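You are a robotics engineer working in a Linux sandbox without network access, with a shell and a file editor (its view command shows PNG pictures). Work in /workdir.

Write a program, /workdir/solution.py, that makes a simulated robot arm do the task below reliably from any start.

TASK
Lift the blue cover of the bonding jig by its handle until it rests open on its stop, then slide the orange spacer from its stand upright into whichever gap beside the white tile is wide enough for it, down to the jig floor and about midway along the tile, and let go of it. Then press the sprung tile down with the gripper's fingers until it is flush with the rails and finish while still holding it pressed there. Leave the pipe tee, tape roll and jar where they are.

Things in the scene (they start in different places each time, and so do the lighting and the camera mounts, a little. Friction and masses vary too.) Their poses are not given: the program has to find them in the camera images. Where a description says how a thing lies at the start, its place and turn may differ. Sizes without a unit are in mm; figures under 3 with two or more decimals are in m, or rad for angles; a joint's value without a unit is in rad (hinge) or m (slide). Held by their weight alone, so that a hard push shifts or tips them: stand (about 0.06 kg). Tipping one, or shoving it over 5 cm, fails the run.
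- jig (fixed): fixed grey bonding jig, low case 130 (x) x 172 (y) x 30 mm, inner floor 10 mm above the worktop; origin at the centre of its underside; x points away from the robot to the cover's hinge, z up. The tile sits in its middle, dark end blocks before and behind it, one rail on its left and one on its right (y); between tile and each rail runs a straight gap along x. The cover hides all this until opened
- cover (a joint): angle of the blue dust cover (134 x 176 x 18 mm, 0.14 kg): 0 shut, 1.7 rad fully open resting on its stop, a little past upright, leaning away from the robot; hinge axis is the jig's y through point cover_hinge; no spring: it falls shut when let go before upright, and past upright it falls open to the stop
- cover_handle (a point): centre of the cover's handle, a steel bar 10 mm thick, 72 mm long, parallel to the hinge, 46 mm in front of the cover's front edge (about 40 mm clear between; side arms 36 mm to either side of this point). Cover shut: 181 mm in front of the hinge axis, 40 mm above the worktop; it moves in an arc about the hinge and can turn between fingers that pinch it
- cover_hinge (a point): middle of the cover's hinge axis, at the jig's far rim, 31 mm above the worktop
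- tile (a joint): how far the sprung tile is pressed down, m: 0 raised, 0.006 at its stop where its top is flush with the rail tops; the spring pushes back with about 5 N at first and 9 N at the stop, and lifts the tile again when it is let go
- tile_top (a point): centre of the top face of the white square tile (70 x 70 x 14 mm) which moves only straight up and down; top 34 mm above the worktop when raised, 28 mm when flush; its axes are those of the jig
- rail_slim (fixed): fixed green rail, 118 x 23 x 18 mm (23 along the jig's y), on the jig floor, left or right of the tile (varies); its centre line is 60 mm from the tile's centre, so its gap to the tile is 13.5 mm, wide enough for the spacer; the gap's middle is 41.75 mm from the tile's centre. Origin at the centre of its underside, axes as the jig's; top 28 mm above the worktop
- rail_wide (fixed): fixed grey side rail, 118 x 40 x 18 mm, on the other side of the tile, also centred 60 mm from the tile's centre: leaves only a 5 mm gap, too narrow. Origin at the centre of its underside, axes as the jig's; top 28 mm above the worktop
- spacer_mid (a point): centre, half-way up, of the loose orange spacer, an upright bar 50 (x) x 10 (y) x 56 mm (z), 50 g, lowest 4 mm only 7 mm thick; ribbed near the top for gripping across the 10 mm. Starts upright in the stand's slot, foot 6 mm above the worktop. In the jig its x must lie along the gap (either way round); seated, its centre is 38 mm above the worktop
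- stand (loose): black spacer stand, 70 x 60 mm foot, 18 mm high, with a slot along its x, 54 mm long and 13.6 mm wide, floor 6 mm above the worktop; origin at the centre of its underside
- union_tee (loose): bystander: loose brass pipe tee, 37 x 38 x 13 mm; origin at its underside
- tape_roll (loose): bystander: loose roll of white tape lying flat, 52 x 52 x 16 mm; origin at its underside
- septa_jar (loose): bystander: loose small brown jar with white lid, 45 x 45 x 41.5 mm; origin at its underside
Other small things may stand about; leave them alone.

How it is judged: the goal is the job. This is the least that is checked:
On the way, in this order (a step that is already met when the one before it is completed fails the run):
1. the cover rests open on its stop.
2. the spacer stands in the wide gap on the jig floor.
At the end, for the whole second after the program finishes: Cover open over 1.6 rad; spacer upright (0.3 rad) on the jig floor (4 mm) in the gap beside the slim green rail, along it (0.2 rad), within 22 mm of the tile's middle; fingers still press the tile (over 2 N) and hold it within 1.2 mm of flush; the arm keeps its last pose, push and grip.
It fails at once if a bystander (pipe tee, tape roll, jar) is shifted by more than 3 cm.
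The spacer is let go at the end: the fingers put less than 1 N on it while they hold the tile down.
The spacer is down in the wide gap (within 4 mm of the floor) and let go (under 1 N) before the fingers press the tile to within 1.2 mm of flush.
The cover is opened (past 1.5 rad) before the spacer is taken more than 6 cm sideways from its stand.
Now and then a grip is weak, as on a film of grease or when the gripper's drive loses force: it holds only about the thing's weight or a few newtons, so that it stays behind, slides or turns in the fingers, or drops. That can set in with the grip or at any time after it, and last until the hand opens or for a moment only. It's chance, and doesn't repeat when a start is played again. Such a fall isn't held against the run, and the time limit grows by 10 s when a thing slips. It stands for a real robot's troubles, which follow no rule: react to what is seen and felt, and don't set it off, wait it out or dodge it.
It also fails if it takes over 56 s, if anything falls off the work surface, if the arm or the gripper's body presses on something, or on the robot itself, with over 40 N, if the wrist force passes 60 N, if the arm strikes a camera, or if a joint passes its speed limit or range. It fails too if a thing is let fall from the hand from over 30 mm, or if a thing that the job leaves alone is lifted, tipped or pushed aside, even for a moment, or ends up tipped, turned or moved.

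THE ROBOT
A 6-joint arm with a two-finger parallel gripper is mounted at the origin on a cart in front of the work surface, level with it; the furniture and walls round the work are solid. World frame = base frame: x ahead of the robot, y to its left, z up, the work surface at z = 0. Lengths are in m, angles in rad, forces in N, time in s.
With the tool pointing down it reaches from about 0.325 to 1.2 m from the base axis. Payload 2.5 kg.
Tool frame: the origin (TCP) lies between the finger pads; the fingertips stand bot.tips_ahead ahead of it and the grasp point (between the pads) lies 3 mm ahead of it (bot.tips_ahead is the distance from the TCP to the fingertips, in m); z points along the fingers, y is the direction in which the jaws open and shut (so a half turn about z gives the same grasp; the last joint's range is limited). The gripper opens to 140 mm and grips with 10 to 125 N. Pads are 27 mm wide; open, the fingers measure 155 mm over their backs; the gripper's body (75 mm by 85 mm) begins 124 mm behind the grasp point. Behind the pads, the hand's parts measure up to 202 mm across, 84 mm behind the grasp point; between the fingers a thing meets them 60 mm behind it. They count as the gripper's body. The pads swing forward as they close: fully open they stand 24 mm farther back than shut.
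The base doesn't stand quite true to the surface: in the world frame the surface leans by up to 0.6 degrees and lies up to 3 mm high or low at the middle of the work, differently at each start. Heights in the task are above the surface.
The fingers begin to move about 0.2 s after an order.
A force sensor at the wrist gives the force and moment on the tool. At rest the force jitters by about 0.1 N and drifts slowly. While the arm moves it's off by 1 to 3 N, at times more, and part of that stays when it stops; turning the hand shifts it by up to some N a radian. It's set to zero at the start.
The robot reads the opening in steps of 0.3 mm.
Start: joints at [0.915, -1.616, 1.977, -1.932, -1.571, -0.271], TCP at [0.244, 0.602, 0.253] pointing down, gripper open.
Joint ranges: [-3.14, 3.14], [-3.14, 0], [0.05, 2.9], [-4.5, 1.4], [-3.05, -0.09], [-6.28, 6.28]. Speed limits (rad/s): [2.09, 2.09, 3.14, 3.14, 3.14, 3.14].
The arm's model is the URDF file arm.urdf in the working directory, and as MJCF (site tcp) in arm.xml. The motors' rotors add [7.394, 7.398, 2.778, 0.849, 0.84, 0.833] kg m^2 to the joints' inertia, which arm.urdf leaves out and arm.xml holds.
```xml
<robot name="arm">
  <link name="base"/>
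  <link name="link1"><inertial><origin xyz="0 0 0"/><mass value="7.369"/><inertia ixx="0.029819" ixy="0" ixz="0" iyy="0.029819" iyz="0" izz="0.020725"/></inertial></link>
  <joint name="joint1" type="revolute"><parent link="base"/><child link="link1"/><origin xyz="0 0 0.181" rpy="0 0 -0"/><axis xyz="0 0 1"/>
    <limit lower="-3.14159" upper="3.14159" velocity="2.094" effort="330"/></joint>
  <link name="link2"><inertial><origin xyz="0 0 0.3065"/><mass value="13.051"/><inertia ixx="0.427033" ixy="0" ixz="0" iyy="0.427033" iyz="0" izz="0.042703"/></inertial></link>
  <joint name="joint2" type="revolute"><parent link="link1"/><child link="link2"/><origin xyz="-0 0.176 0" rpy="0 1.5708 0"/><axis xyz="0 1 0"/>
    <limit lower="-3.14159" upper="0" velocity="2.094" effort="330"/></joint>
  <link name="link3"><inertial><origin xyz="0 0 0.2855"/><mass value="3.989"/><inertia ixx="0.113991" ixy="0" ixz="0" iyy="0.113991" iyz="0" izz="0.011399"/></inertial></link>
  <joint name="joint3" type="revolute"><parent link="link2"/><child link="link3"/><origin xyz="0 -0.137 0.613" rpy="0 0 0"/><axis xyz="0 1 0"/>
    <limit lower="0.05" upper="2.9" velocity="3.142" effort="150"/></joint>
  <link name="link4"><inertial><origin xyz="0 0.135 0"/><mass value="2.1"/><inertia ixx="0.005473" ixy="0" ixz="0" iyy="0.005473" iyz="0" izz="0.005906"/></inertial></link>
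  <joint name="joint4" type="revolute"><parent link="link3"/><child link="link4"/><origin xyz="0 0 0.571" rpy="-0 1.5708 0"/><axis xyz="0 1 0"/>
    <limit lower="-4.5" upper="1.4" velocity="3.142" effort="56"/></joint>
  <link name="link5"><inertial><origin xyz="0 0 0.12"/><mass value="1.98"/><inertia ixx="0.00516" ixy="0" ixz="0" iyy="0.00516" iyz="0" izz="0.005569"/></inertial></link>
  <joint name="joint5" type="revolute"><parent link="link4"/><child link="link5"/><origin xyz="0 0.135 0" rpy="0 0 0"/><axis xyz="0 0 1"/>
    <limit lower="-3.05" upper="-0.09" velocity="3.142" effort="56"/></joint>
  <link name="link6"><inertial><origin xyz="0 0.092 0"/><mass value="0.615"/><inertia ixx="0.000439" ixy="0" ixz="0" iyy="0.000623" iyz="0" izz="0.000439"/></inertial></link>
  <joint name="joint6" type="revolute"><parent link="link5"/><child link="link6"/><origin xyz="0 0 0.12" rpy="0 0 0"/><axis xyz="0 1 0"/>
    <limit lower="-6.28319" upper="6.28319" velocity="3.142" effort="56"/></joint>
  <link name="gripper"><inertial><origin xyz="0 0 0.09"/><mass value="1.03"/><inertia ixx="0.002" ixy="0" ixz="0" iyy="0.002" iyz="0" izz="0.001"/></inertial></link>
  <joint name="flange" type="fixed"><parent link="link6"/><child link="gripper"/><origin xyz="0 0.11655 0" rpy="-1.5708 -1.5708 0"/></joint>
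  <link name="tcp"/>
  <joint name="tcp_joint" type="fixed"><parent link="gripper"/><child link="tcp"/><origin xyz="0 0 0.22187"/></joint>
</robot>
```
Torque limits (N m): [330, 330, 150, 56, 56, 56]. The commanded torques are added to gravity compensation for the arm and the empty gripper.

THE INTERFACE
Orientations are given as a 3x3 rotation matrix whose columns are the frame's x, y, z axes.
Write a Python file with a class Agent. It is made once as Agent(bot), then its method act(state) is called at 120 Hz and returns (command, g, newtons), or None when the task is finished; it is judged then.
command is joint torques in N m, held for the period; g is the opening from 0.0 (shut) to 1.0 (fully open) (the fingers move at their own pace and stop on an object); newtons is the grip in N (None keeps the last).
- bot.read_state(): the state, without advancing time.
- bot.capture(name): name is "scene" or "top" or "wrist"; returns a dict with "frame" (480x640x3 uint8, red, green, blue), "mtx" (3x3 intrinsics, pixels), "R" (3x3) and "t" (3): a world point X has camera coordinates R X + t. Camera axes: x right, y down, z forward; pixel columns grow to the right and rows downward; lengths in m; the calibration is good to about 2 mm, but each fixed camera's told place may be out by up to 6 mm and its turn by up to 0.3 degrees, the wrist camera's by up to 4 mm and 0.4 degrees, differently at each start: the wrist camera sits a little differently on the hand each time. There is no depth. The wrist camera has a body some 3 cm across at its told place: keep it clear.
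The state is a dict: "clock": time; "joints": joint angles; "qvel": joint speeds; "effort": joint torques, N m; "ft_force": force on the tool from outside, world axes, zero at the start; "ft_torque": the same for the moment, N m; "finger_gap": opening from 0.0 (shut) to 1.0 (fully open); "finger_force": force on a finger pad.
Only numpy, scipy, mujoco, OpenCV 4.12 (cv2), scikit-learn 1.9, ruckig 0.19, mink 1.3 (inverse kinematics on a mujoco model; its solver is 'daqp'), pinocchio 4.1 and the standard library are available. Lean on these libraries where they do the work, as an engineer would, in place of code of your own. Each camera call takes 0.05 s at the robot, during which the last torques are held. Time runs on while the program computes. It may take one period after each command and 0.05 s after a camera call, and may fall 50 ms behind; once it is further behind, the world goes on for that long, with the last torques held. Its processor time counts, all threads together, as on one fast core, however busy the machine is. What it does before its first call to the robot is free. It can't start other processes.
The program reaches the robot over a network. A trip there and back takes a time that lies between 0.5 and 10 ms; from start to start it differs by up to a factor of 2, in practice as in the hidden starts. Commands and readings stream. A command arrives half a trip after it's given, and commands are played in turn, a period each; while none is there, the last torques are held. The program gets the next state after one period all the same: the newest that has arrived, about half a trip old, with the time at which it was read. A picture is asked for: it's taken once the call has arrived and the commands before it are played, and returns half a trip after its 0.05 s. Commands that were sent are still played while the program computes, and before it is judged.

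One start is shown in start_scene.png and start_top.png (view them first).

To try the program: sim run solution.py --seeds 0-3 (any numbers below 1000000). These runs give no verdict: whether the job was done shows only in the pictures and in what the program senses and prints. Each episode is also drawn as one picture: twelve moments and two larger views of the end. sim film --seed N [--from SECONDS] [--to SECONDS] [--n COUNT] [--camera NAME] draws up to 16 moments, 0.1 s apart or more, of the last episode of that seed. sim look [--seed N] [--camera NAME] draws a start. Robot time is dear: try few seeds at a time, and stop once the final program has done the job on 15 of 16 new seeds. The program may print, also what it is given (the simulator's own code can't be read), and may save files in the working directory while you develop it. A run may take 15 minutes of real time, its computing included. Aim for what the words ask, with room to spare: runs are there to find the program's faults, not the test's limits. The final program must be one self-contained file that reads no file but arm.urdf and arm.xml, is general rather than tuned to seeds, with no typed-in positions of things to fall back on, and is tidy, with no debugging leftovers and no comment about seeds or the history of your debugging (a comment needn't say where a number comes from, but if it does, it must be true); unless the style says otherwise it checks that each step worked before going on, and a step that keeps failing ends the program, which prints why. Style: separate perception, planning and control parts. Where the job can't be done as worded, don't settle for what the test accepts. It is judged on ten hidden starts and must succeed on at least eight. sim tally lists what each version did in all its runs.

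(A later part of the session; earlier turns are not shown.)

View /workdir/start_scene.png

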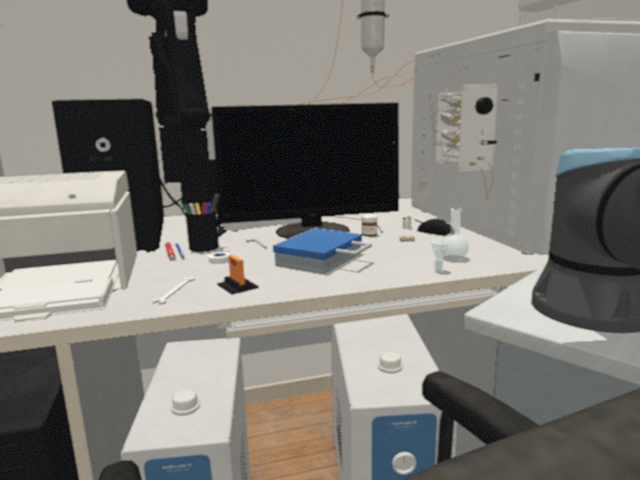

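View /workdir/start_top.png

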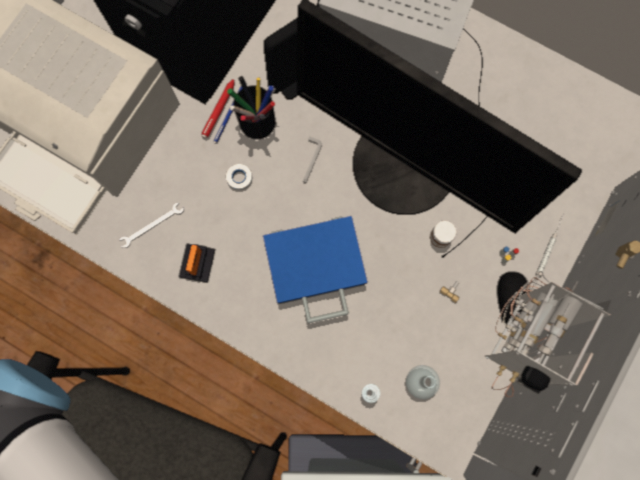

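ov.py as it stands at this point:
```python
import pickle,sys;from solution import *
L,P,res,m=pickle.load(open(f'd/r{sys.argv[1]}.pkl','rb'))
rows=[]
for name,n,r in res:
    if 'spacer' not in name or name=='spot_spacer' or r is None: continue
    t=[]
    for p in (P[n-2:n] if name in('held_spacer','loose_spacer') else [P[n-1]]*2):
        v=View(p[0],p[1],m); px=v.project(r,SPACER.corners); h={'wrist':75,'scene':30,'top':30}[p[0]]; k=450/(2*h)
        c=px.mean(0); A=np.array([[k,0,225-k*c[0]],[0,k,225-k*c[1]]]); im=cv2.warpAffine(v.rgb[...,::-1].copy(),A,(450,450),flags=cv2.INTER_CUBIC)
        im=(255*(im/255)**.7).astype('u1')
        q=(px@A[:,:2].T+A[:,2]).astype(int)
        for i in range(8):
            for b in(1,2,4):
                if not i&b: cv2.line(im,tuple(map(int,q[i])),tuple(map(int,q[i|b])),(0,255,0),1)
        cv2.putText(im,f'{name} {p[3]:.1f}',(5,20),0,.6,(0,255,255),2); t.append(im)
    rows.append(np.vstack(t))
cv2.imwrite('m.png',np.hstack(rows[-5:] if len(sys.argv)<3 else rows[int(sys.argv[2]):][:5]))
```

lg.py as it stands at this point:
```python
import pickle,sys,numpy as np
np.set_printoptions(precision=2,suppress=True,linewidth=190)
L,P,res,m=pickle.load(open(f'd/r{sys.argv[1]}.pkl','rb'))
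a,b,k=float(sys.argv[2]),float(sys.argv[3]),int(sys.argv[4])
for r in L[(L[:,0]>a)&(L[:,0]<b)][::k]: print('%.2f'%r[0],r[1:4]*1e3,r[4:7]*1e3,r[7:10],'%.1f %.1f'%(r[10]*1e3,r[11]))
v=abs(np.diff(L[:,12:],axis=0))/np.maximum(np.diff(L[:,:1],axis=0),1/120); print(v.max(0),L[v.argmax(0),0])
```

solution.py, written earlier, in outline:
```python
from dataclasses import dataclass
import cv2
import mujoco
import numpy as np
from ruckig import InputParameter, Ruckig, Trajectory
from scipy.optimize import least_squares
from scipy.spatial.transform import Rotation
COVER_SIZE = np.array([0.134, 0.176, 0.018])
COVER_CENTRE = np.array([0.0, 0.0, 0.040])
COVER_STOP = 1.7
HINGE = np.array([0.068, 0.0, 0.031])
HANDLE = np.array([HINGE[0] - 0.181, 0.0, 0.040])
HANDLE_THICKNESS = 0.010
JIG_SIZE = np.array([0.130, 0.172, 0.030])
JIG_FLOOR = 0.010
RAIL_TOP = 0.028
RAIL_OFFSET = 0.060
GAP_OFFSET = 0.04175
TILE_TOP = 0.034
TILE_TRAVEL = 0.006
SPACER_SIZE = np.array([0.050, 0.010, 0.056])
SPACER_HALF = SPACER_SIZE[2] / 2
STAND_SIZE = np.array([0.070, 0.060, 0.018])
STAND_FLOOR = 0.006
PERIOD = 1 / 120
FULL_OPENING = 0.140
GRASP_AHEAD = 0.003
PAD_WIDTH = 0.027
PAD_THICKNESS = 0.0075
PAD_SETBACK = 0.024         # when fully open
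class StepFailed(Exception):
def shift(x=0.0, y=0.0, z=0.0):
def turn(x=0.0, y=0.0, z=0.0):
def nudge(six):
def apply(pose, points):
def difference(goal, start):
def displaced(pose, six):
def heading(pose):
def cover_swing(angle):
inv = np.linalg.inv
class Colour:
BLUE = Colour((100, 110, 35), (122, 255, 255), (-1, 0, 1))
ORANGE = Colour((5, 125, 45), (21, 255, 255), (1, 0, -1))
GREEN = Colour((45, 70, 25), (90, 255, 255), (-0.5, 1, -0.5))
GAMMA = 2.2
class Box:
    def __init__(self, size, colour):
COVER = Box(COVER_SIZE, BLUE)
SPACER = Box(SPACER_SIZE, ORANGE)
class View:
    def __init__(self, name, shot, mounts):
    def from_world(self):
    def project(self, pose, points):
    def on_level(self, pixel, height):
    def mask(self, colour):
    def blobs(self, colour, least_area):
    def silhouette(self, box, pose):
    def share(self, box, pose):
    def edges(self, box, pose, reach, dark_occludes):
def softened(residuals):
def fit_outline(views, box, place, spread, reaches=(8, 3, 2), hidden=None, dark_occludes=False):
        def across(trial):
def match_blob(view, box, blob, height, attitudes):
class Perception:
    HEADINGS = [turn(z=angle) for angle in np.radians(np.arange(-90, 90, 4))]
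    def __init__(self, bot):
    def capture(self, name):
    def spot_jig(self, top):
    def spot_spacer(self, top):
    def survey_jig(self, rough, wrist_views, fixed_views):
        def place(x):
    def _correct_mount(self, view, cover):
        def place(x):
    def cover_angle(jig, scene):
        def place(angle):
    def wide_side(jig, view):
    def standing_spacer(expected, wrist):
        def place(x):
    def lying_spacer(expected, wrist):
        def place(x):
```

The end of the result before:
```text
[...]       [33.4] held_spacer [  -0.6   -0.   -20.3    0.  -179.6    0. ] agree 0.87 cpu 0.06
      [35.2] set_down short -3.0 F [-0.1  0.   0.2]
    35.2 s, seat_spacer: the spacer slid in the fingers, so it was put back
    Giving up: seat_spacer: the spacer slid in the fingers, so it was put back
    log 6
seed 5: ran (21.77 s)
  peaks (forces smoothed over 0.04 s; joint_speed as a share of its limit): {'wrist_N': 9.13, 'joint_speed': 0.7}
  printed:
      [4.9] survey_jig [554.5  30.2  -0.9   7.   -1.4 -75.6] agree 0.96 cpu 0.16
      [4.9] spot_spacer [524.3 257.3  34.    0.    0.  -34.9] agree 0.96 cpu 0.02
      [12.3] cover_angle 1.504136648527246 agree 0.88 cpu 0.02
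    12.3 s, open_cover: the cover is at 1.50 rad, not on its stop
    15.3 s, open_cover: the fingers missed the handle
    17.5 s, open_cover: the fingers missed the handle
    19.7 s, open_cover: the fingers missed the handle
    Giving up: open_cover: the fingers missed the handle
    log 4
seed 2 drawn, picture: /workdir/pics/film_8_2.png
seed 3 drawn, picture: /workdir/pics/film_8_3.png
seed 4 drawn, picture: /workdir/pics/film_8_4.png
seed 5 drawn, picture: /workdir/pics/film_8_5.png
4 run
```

```bash
cd /workdir; python ov.py 6 0; cp m.png m1.png; python ov.py 7 0; python -c "
import cv2,numpy as np
cv2.imwrite('m.png',np.vstack([cv2.imread('m1.png'),cv2.imread('m.png')]))
import pickle;from solution import *
t=[]
for n in (4,5,6,7):
  L,P,res,m=pickle.load(open(f'd/r{n}.pkl','rb')); jig=res[0][2]; print(difference(m['scene'],np.eye(4))*1e3); c=[]
  for p,a in ((P[1],0),(P[6],1.7)):
    v=View('scene',p[1],m); px=v.project(jig@cover_swing(a)@shift(*COVER_CENTRE),COVER.corners); k=3.5; ce=px.mean(0)
    A=np.array([[k,0,225-k*ce[0]],[0,k,225-k*ce[1]]]); im=cv2.warpAffine(v.rgb[...,::-1].copy(),A,(450,450),flags=2);q=(px@A[:,:2].T+A[:,2]).astype(int)
    cv2.polylines(im,[cv2.convexHull(q.astype('i4'))],True,(0,255,0)); c.append(im)
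  t.append(np.vstack(c))
cv2.imwrite('m1.png',np.hstack(t))
"; python lg.py 7 14.9 18.2 8;python lg.py 7 20.3 21.4 6; python lg.py 7 23.8 25.3 8
```

View /workdir/m.png

View /workdir/m1.png

```text
[-2.83657267 -2.20792414  3.35174942 -0.67077603 -3.24529694  1.64037438]
[ 0.17823161  2.70760506  2.05462624 -4.32030213 -1.63206234  6.00882902]
[ -0.45324957 -11.2114252    0.39210281   4.42875584  -0.70736369
   0.04712698]
[-1.76756685  0.95722143  2.21672207  2.74013126 -1.62357418  0.44901519]
14.91 [620.02 268.14  60.37] [-0.   -0.01  0.02] [-1.62 -0.65 -1.7 ] 26.1 0.0
14.97 [620.04 268.15  58.18] [-0.   -0.01 -0.06] [-1.58 -0.11 -1.03] 26.1 0.0
15.04 [620.06 268.14  57.94] [-0.02  0.01 -0.14] [-1.52 -0.47 -0.19] 26.1 0.0
15.11 [620.04 268.14  57.88] [-0.    0.   -0.08] [-1.45 -0.22 -0.29] 26.1 0.0
15.18 [620.03 268.13  57.82] [ 0.01  0.01 -0.01] [-1.41 -0.32 -0.2 ] 26.1 0.0
15.24 [620.01 268.15  57.77] [ 0.02 -0.    0.03] [-1.63 -0.31 -0.25] 26.1 0.0
15.31 [620.04 268.14  57.79] [-0.    0.    0.01] [-1.51 -0.3  -0.22] 14.1 0.0
15.38 [620.35 268.22  58.12] [-0.31 -0.08 -0.31] [-1.13 -0.18 -0.24] 8.3 39.6
15.44 [620.22 268.19  57.97] [-0.18 -0.04 -0.17] [-1.67 -0.43  1.51] 8.3 39.9
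15.51 [620.14 268.17  58.03] [-0.11 -0.02 -0.07] [-1.05 -0.32 -1.49] 8.3 39.6
15.57 [619.86 268.1   59.23] [0.17 0.04 0.2 ] [-1.36 -0.48 -2.52] 8.3 39.6
15.64 [619.74 268.06  63.12] [0.25 0.07 0.24] [-0.44 -0.07 -1.5 ] 8.3 39.6
15.71 [619.73 268.07  69.65] [0.22 0.05 0.14] [-0.34 -0.29 -1.45] 8.3 39.6
15.78 [619.75 268.05  77.53] [0.15 0.04 0.06] [-0.85 -0.27 -1.34] 8.3 39.6
15.84 [619.72 268.07  85.53] [0.12 0.01 0.07] [-1.63 -0.19 -1.69] 8.3 39.6
15.91 [619.72 268.07  93.21] [ 0.07 -0.01  0.03] [-1.3  -0.2  -0.83] 8.3 39.6
15.97 [619.73 268.05  99.25] [ 0.02 -0.   -0.01] [-0.66 -1.15 -0.28] 8.3 39.6
16.04 [619.7  268.04 102.58] [0.03 0.   0.06] [-1.89 -0.69 -0.39] 8.3 39.6
16.11 [619.69 268.03 103.61] [0.02 0.01 0.11] [-1.49 -0.27 -1.19] 8.3 39.6
16.18 [619.7  268.02 103.69] [0.01 0.01 0.11] [-1.36 -0.42 -1.31] 8.3 39.6
16.24 [619.72 268.03 103.78] [-0.01  0.    0.02] [-1.29 -0.3  -1.03] 8.3 39.6
16.31 [619.72 268.04 103.8 ] [-0.  0.  0.] [-1.42 -0.28 -1.14] 8.3 39.6
16.38 [619.72 268.03 103.8 ] [-0.01  0.01  0.  ] [-1.46 -0.36 -1.06] 8.3 39.6
16.54 [619.59 268.09 103.71] [ 0.12 -0.05  0.1 ] [-1.65 -0.23 -1.13] 8.3 39.6
16.61 [619.67 268.06 103.78] [ 0.05 -0.02  0.02] [-1.47 -0.21 -1.03] 8.3 39.6
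16.68 [619.71 268.02 103.8 ] [0.   0.02 0.  ] [-1.63 -0.32 -1.11] 8.3 39.6
16.74 [619.75 268.04 103.74] [-0.01 -0.01 -0.05] [-1.57 -0.4  -0.87] 8.3 39.6
16.81 [619.93 268.   102.81] [-0.04 -0.   -0.06] [-1.72 -0.12 -1.03] 8.3 39.6
16.88 [620.25 267.93 100.72] [-0.03  0.    0.01] [-1.25  0.41 -1.48] 8.3 39.6
16.94 [620.61 267.85  98.4 ] [-0.02  0.01  0.02] [-1.67  0.74 -0.7 ] 8.3 39.6
17.01 [620.97 267.77  96.09] [-0.    0.01  0.03] [-1.19 -0.06 -0.73] 8.3 39.6
17.07 [621.35 267.68  93.83] [-0.01  0.02 -0.01] [-1.3   0.21 -0.65] 8.3 39.6
17.14 [621.73 267.61  91.52] [-0.01  0.02 -0.01] [-1.02  0.27 -1.53] 8.3 39.6
17.21 [622.11 267.55  89.24] [-0.01 -0.   -0.02] [-0.89 -0.24 -0.86] 8.3 39.6
17.27 [622.49 267.48  86.96] [-0.02 -0.01 -0.04] [-1.01 -0.75 -1.64] 8.3 39.6
17.34 [622.84 267.4   84.63] [ 0.01 -0.01 -0.02] [-1.64 -0.33 -1.08] 8.3 39.6
17.41 [623.22 267.32  82.31] [ 0.   -0.    0.01] [-1.34 -0.46 -1.11] 8.3 39.6
17.48 [623.62 267.23  80.02] [-0.02  0.01 -0.01] [-1.22 -0.39 -1.26] 8.3 39.6
17.54 [624.   267.16  77.73] [-0.02  0.01 -0.02] [-1.74 -0.24 -1.24] 8.3 39.6
17.61 [624.36 267.09  75.43] [-0.01 -0.   -0.01] [-1.64  0.13 -0.57] 8.3 39.6
17.68 [624.73 267.01  73.11] [-0.   -0.01 -0.  ] [-1.1  -0.63 -0.69] 8.3 39.6
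17.74 [625.11 266.94  70.82] [-0.01 -0.01 -0.02] [-0.94 -0.42 -0.65] 8.3 39.6
17.81 [625.48 266.87  68.52] [ 0.   -0.02 -0.01] [-1.47  0.15 -0.49] 8.3 39.6
17.88 [625.84 266.77  66.19] [0.02 0.   0.01] [-1.72  0.24 -0.99] 8.3 39.6
17.94 [626.63 266.88  65.69] [-0.55 -0.11 -0.19] [-1.91 -0.14  3.35] 8.3 40.1
18.01 [626.71 266.91  65.94] [-0.63 -0.13 -0.45] [-0.9  -0.31  0.65] 8.3 39.8
18.07 [626.54 266.85  65.9 ] [-0.46 -0.08 -0.4 ] [-0.8  -0.1   1.36] 8.3 39.9
18.14 [626.32 266.8   65.75] [-0.24 -0.03 -0.25] [-1.1  -0.83 -0.13] 16.3 0.0
[1.   0.97 0.76 0.79 0.38 2.2 ] [1.69 2.8  2.8  2.82 1.74 1.59]
20.31 [619.36 268.18  57.95] [-0.04 -0.03 -0.15] [-1.65 -0.29 -0.11] 26.1 0.0
20.36 [619.33 268.17  57.89] [-0.01 -0.01 -0.09] [-1.65 -0.22 -0.39] 26.1 0.0
20.41 [619.32 268.16  57.83] [ 0.   -0.   -0.03] [-1.59 -0.32 -0.28] 26.1 0.0
20.46 [619.31 268.15  57.8 ] [0.01 0.01 0.  ] [-1.42 -0.26 -0.44] 26.1 0.0
20.51 [619.31 268.16  57.8 ] [ 0.01 -0.    0.  ] [-1.55 -0.27 -0.14] 26.1 0.0
20.56 [619.33 268.16  57.79] [-0.01 -0.    0.01] [-1.53 -0.2  -0.37] 16.0 0.0
20.61 [619.38 268.17  57.85] [-0.06 -0.01 -0.05] [-1.89  0.12  1.99] 8.3 40.8
20.66 [619.39 268.18  57.91] [-0.06 -0.03 -0.11] [-2.   -0.43  0.7 ] 8.3 40.8
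20.71 [619.39 268.19  57.92] [-0.06 -0.03 -0.12] [-1.73 -0.36  0.78] 8.3 40.8
20.76 [619.37 268.17  57.97] [-0.05 -0.02 -0.07] [-1.68 -0.3  -0.56] 8.3 40.6
20.81 [619.28 268.14  58.56] [0.04 0.02 0.07] [-1.38 -0.37 -1.99] 8.3 40.6
20.86 [619.17 268.12  60.42] [0.13 0.03 0.17] [-1.17 -0.51 -1.99] 9.2 19.9
20.91 [619.1  268.11  63.85] [0.17 0.03 0.18] [-1.08 -0.15 -1.43] 9.8 6.3
20.96 [619.12 268.11  68.79] [0.13 0.02 0.09] [-1.    0.08 -1.  ] 9.8 4.7
21.01 [619.12 268.1   74.58] [0.09 0.02 0.02] [-1.32  0.24 -1.17] 9.8 3.8
21.06 [619.12 268.1   80.6 ] [ 0.05  0.01 -0.01] [-1.92 -0.2  -1.39] 9.8 3.3
21.11 [619.11 268.08  86.59] [ 0.01  0.01 -0.01] [-1.78 -0.06 -0.48] 9.8 2.3
21.16 [619.24 268.12  92.14] [-0.15 -0.04 -0.76] [-0.05  0.23  8.28] 1.2 0.0
21.21 [619.14 268.07  93.07] [-0.06  0.01 -0.78] [-1.04 -0.3   0.43] 0.0 0.0
21.26 [619.08 268.06  92.71] [ 0.    0.01 -0.42] [-1.41 -0.04 -0.29] 0.0 0.0
21.31 [619.08 268.07  92.3 ] [ 0.01  0.01 -0.01] [-1.23 -0.22 -0.39] 0.0 0.0
21.36 [619.12 268.09  92.1 ] [-0.04 -0.01  0.19] [-1.33 -0.14 -0.35] 0.0 0.0
[1.   0.97 0.76 0.79 0.38 2.2 ] [1.69 2.8  2.8  2.82 1.74 1.59]
23.81 [617.91 268.2   57.93] [-0.03 -0.01 -0.14] [-1.38  0.05  0.09] 26.1 0.0
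23.88 [617.89 268.2   57.85] [-0.01 -0.01 -0.06] [-1.46  0.06  0.  ] 26.1 0.0
23.94 [617.88 268.19  57.79] [ 0.    0.   -0.01] [-1.38  0.04  0.06] 26.1 0.0
24.01 [617.86 268.19  57.76] [0.02 0.   0.02] [-1.32  0.   -0.02] 25.2 0.0
24.07 [617.88 268.22  57.77] [ 0.   -0.02  0.01] [-0.89  0.9  -0.1 ] 9.8 1.5
24.14 [617.96 268.25  57.9 ] [-0.08 -0.06 -0.12] [-1.77  0.02  0.78] 8.3 40.7
24.21 [617.95 268.24  57.89] [-0.07 -0.05 -0.11] [-1.65  0.15  1.08] 8.3 40.8
24.27 [617.92 268.23  58.07] [-0.04 -0.04 -0.04] [-1.37  0.24 -1.18] 8.3 40.6
24.34 [617.75 268.17  59.6 ] [0.12 0.02 0.16] [-1.23  0.06 -2.69] 8.3 40.6
24.41 [617.65 268.12  63.84] [0.19 0.06 0.18] [-1.45  0.13 -1.94] 8.3 40.6
24.48 [617.61 268.13  70.6 ] [0.18 0.03 0.11] [-2.08 -0.11 -1.27] 8.3 40.6
24.54 [617.62 268.11  78.54] [0.11 0.04 0.05] [-1.46  0.21 -0.55] 8.3 40.6
24.61 [617.59 268.08  86.51] [0.09 0.04 0.06] [-0.92  0.05 -0.2 ] 8.3 40.6
24.68 [617.59 268.11  94.1 ] [0.04 0.   0.  ] [-0.27 -0.84  0.38] 8.3 40.6
24.74 [617.58 268.09  99.8 ] [ 0.  0. -0.] [-1.01 -0.73  0.3 ] 8.3 40.6
24.81 [617.56 268.1  102.82] [ 0.01 -0.01  0.05] [-1.17 -0.14 -0.14] 8.3 40.6
24.88 [617.55 268.09 103.66] [ 0.01 -0.    0.09] [-1.23 -0.02 -0.69] 8.3 40.6
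24.94 [617.55 268.09 103.7 ] [ 0.01 -0.01  0.09] [-1.21 -0.06 -1.14] 8.3 40.6
25.01 [617.56 268.08 103.74] [-0.    0.01  0.05] [-1.24  0.05 -0.94] 8.3 40.6
25.07 [617.56 268.08 103.79] [-0.    0.01 -0.  ] [-1.21  0.01 -1.13] 8.3 40.6
25.14 [617.55 268.08 103.8 ] [ 0.01  0.01 -0.02] [-1.38 -0.01 -1.05] 8.3 40.6
[1.   0.97 0.76 0.79 0.38 2.2 ] [1.69 2.8  2.8  2.82 1.74 1.59]
```

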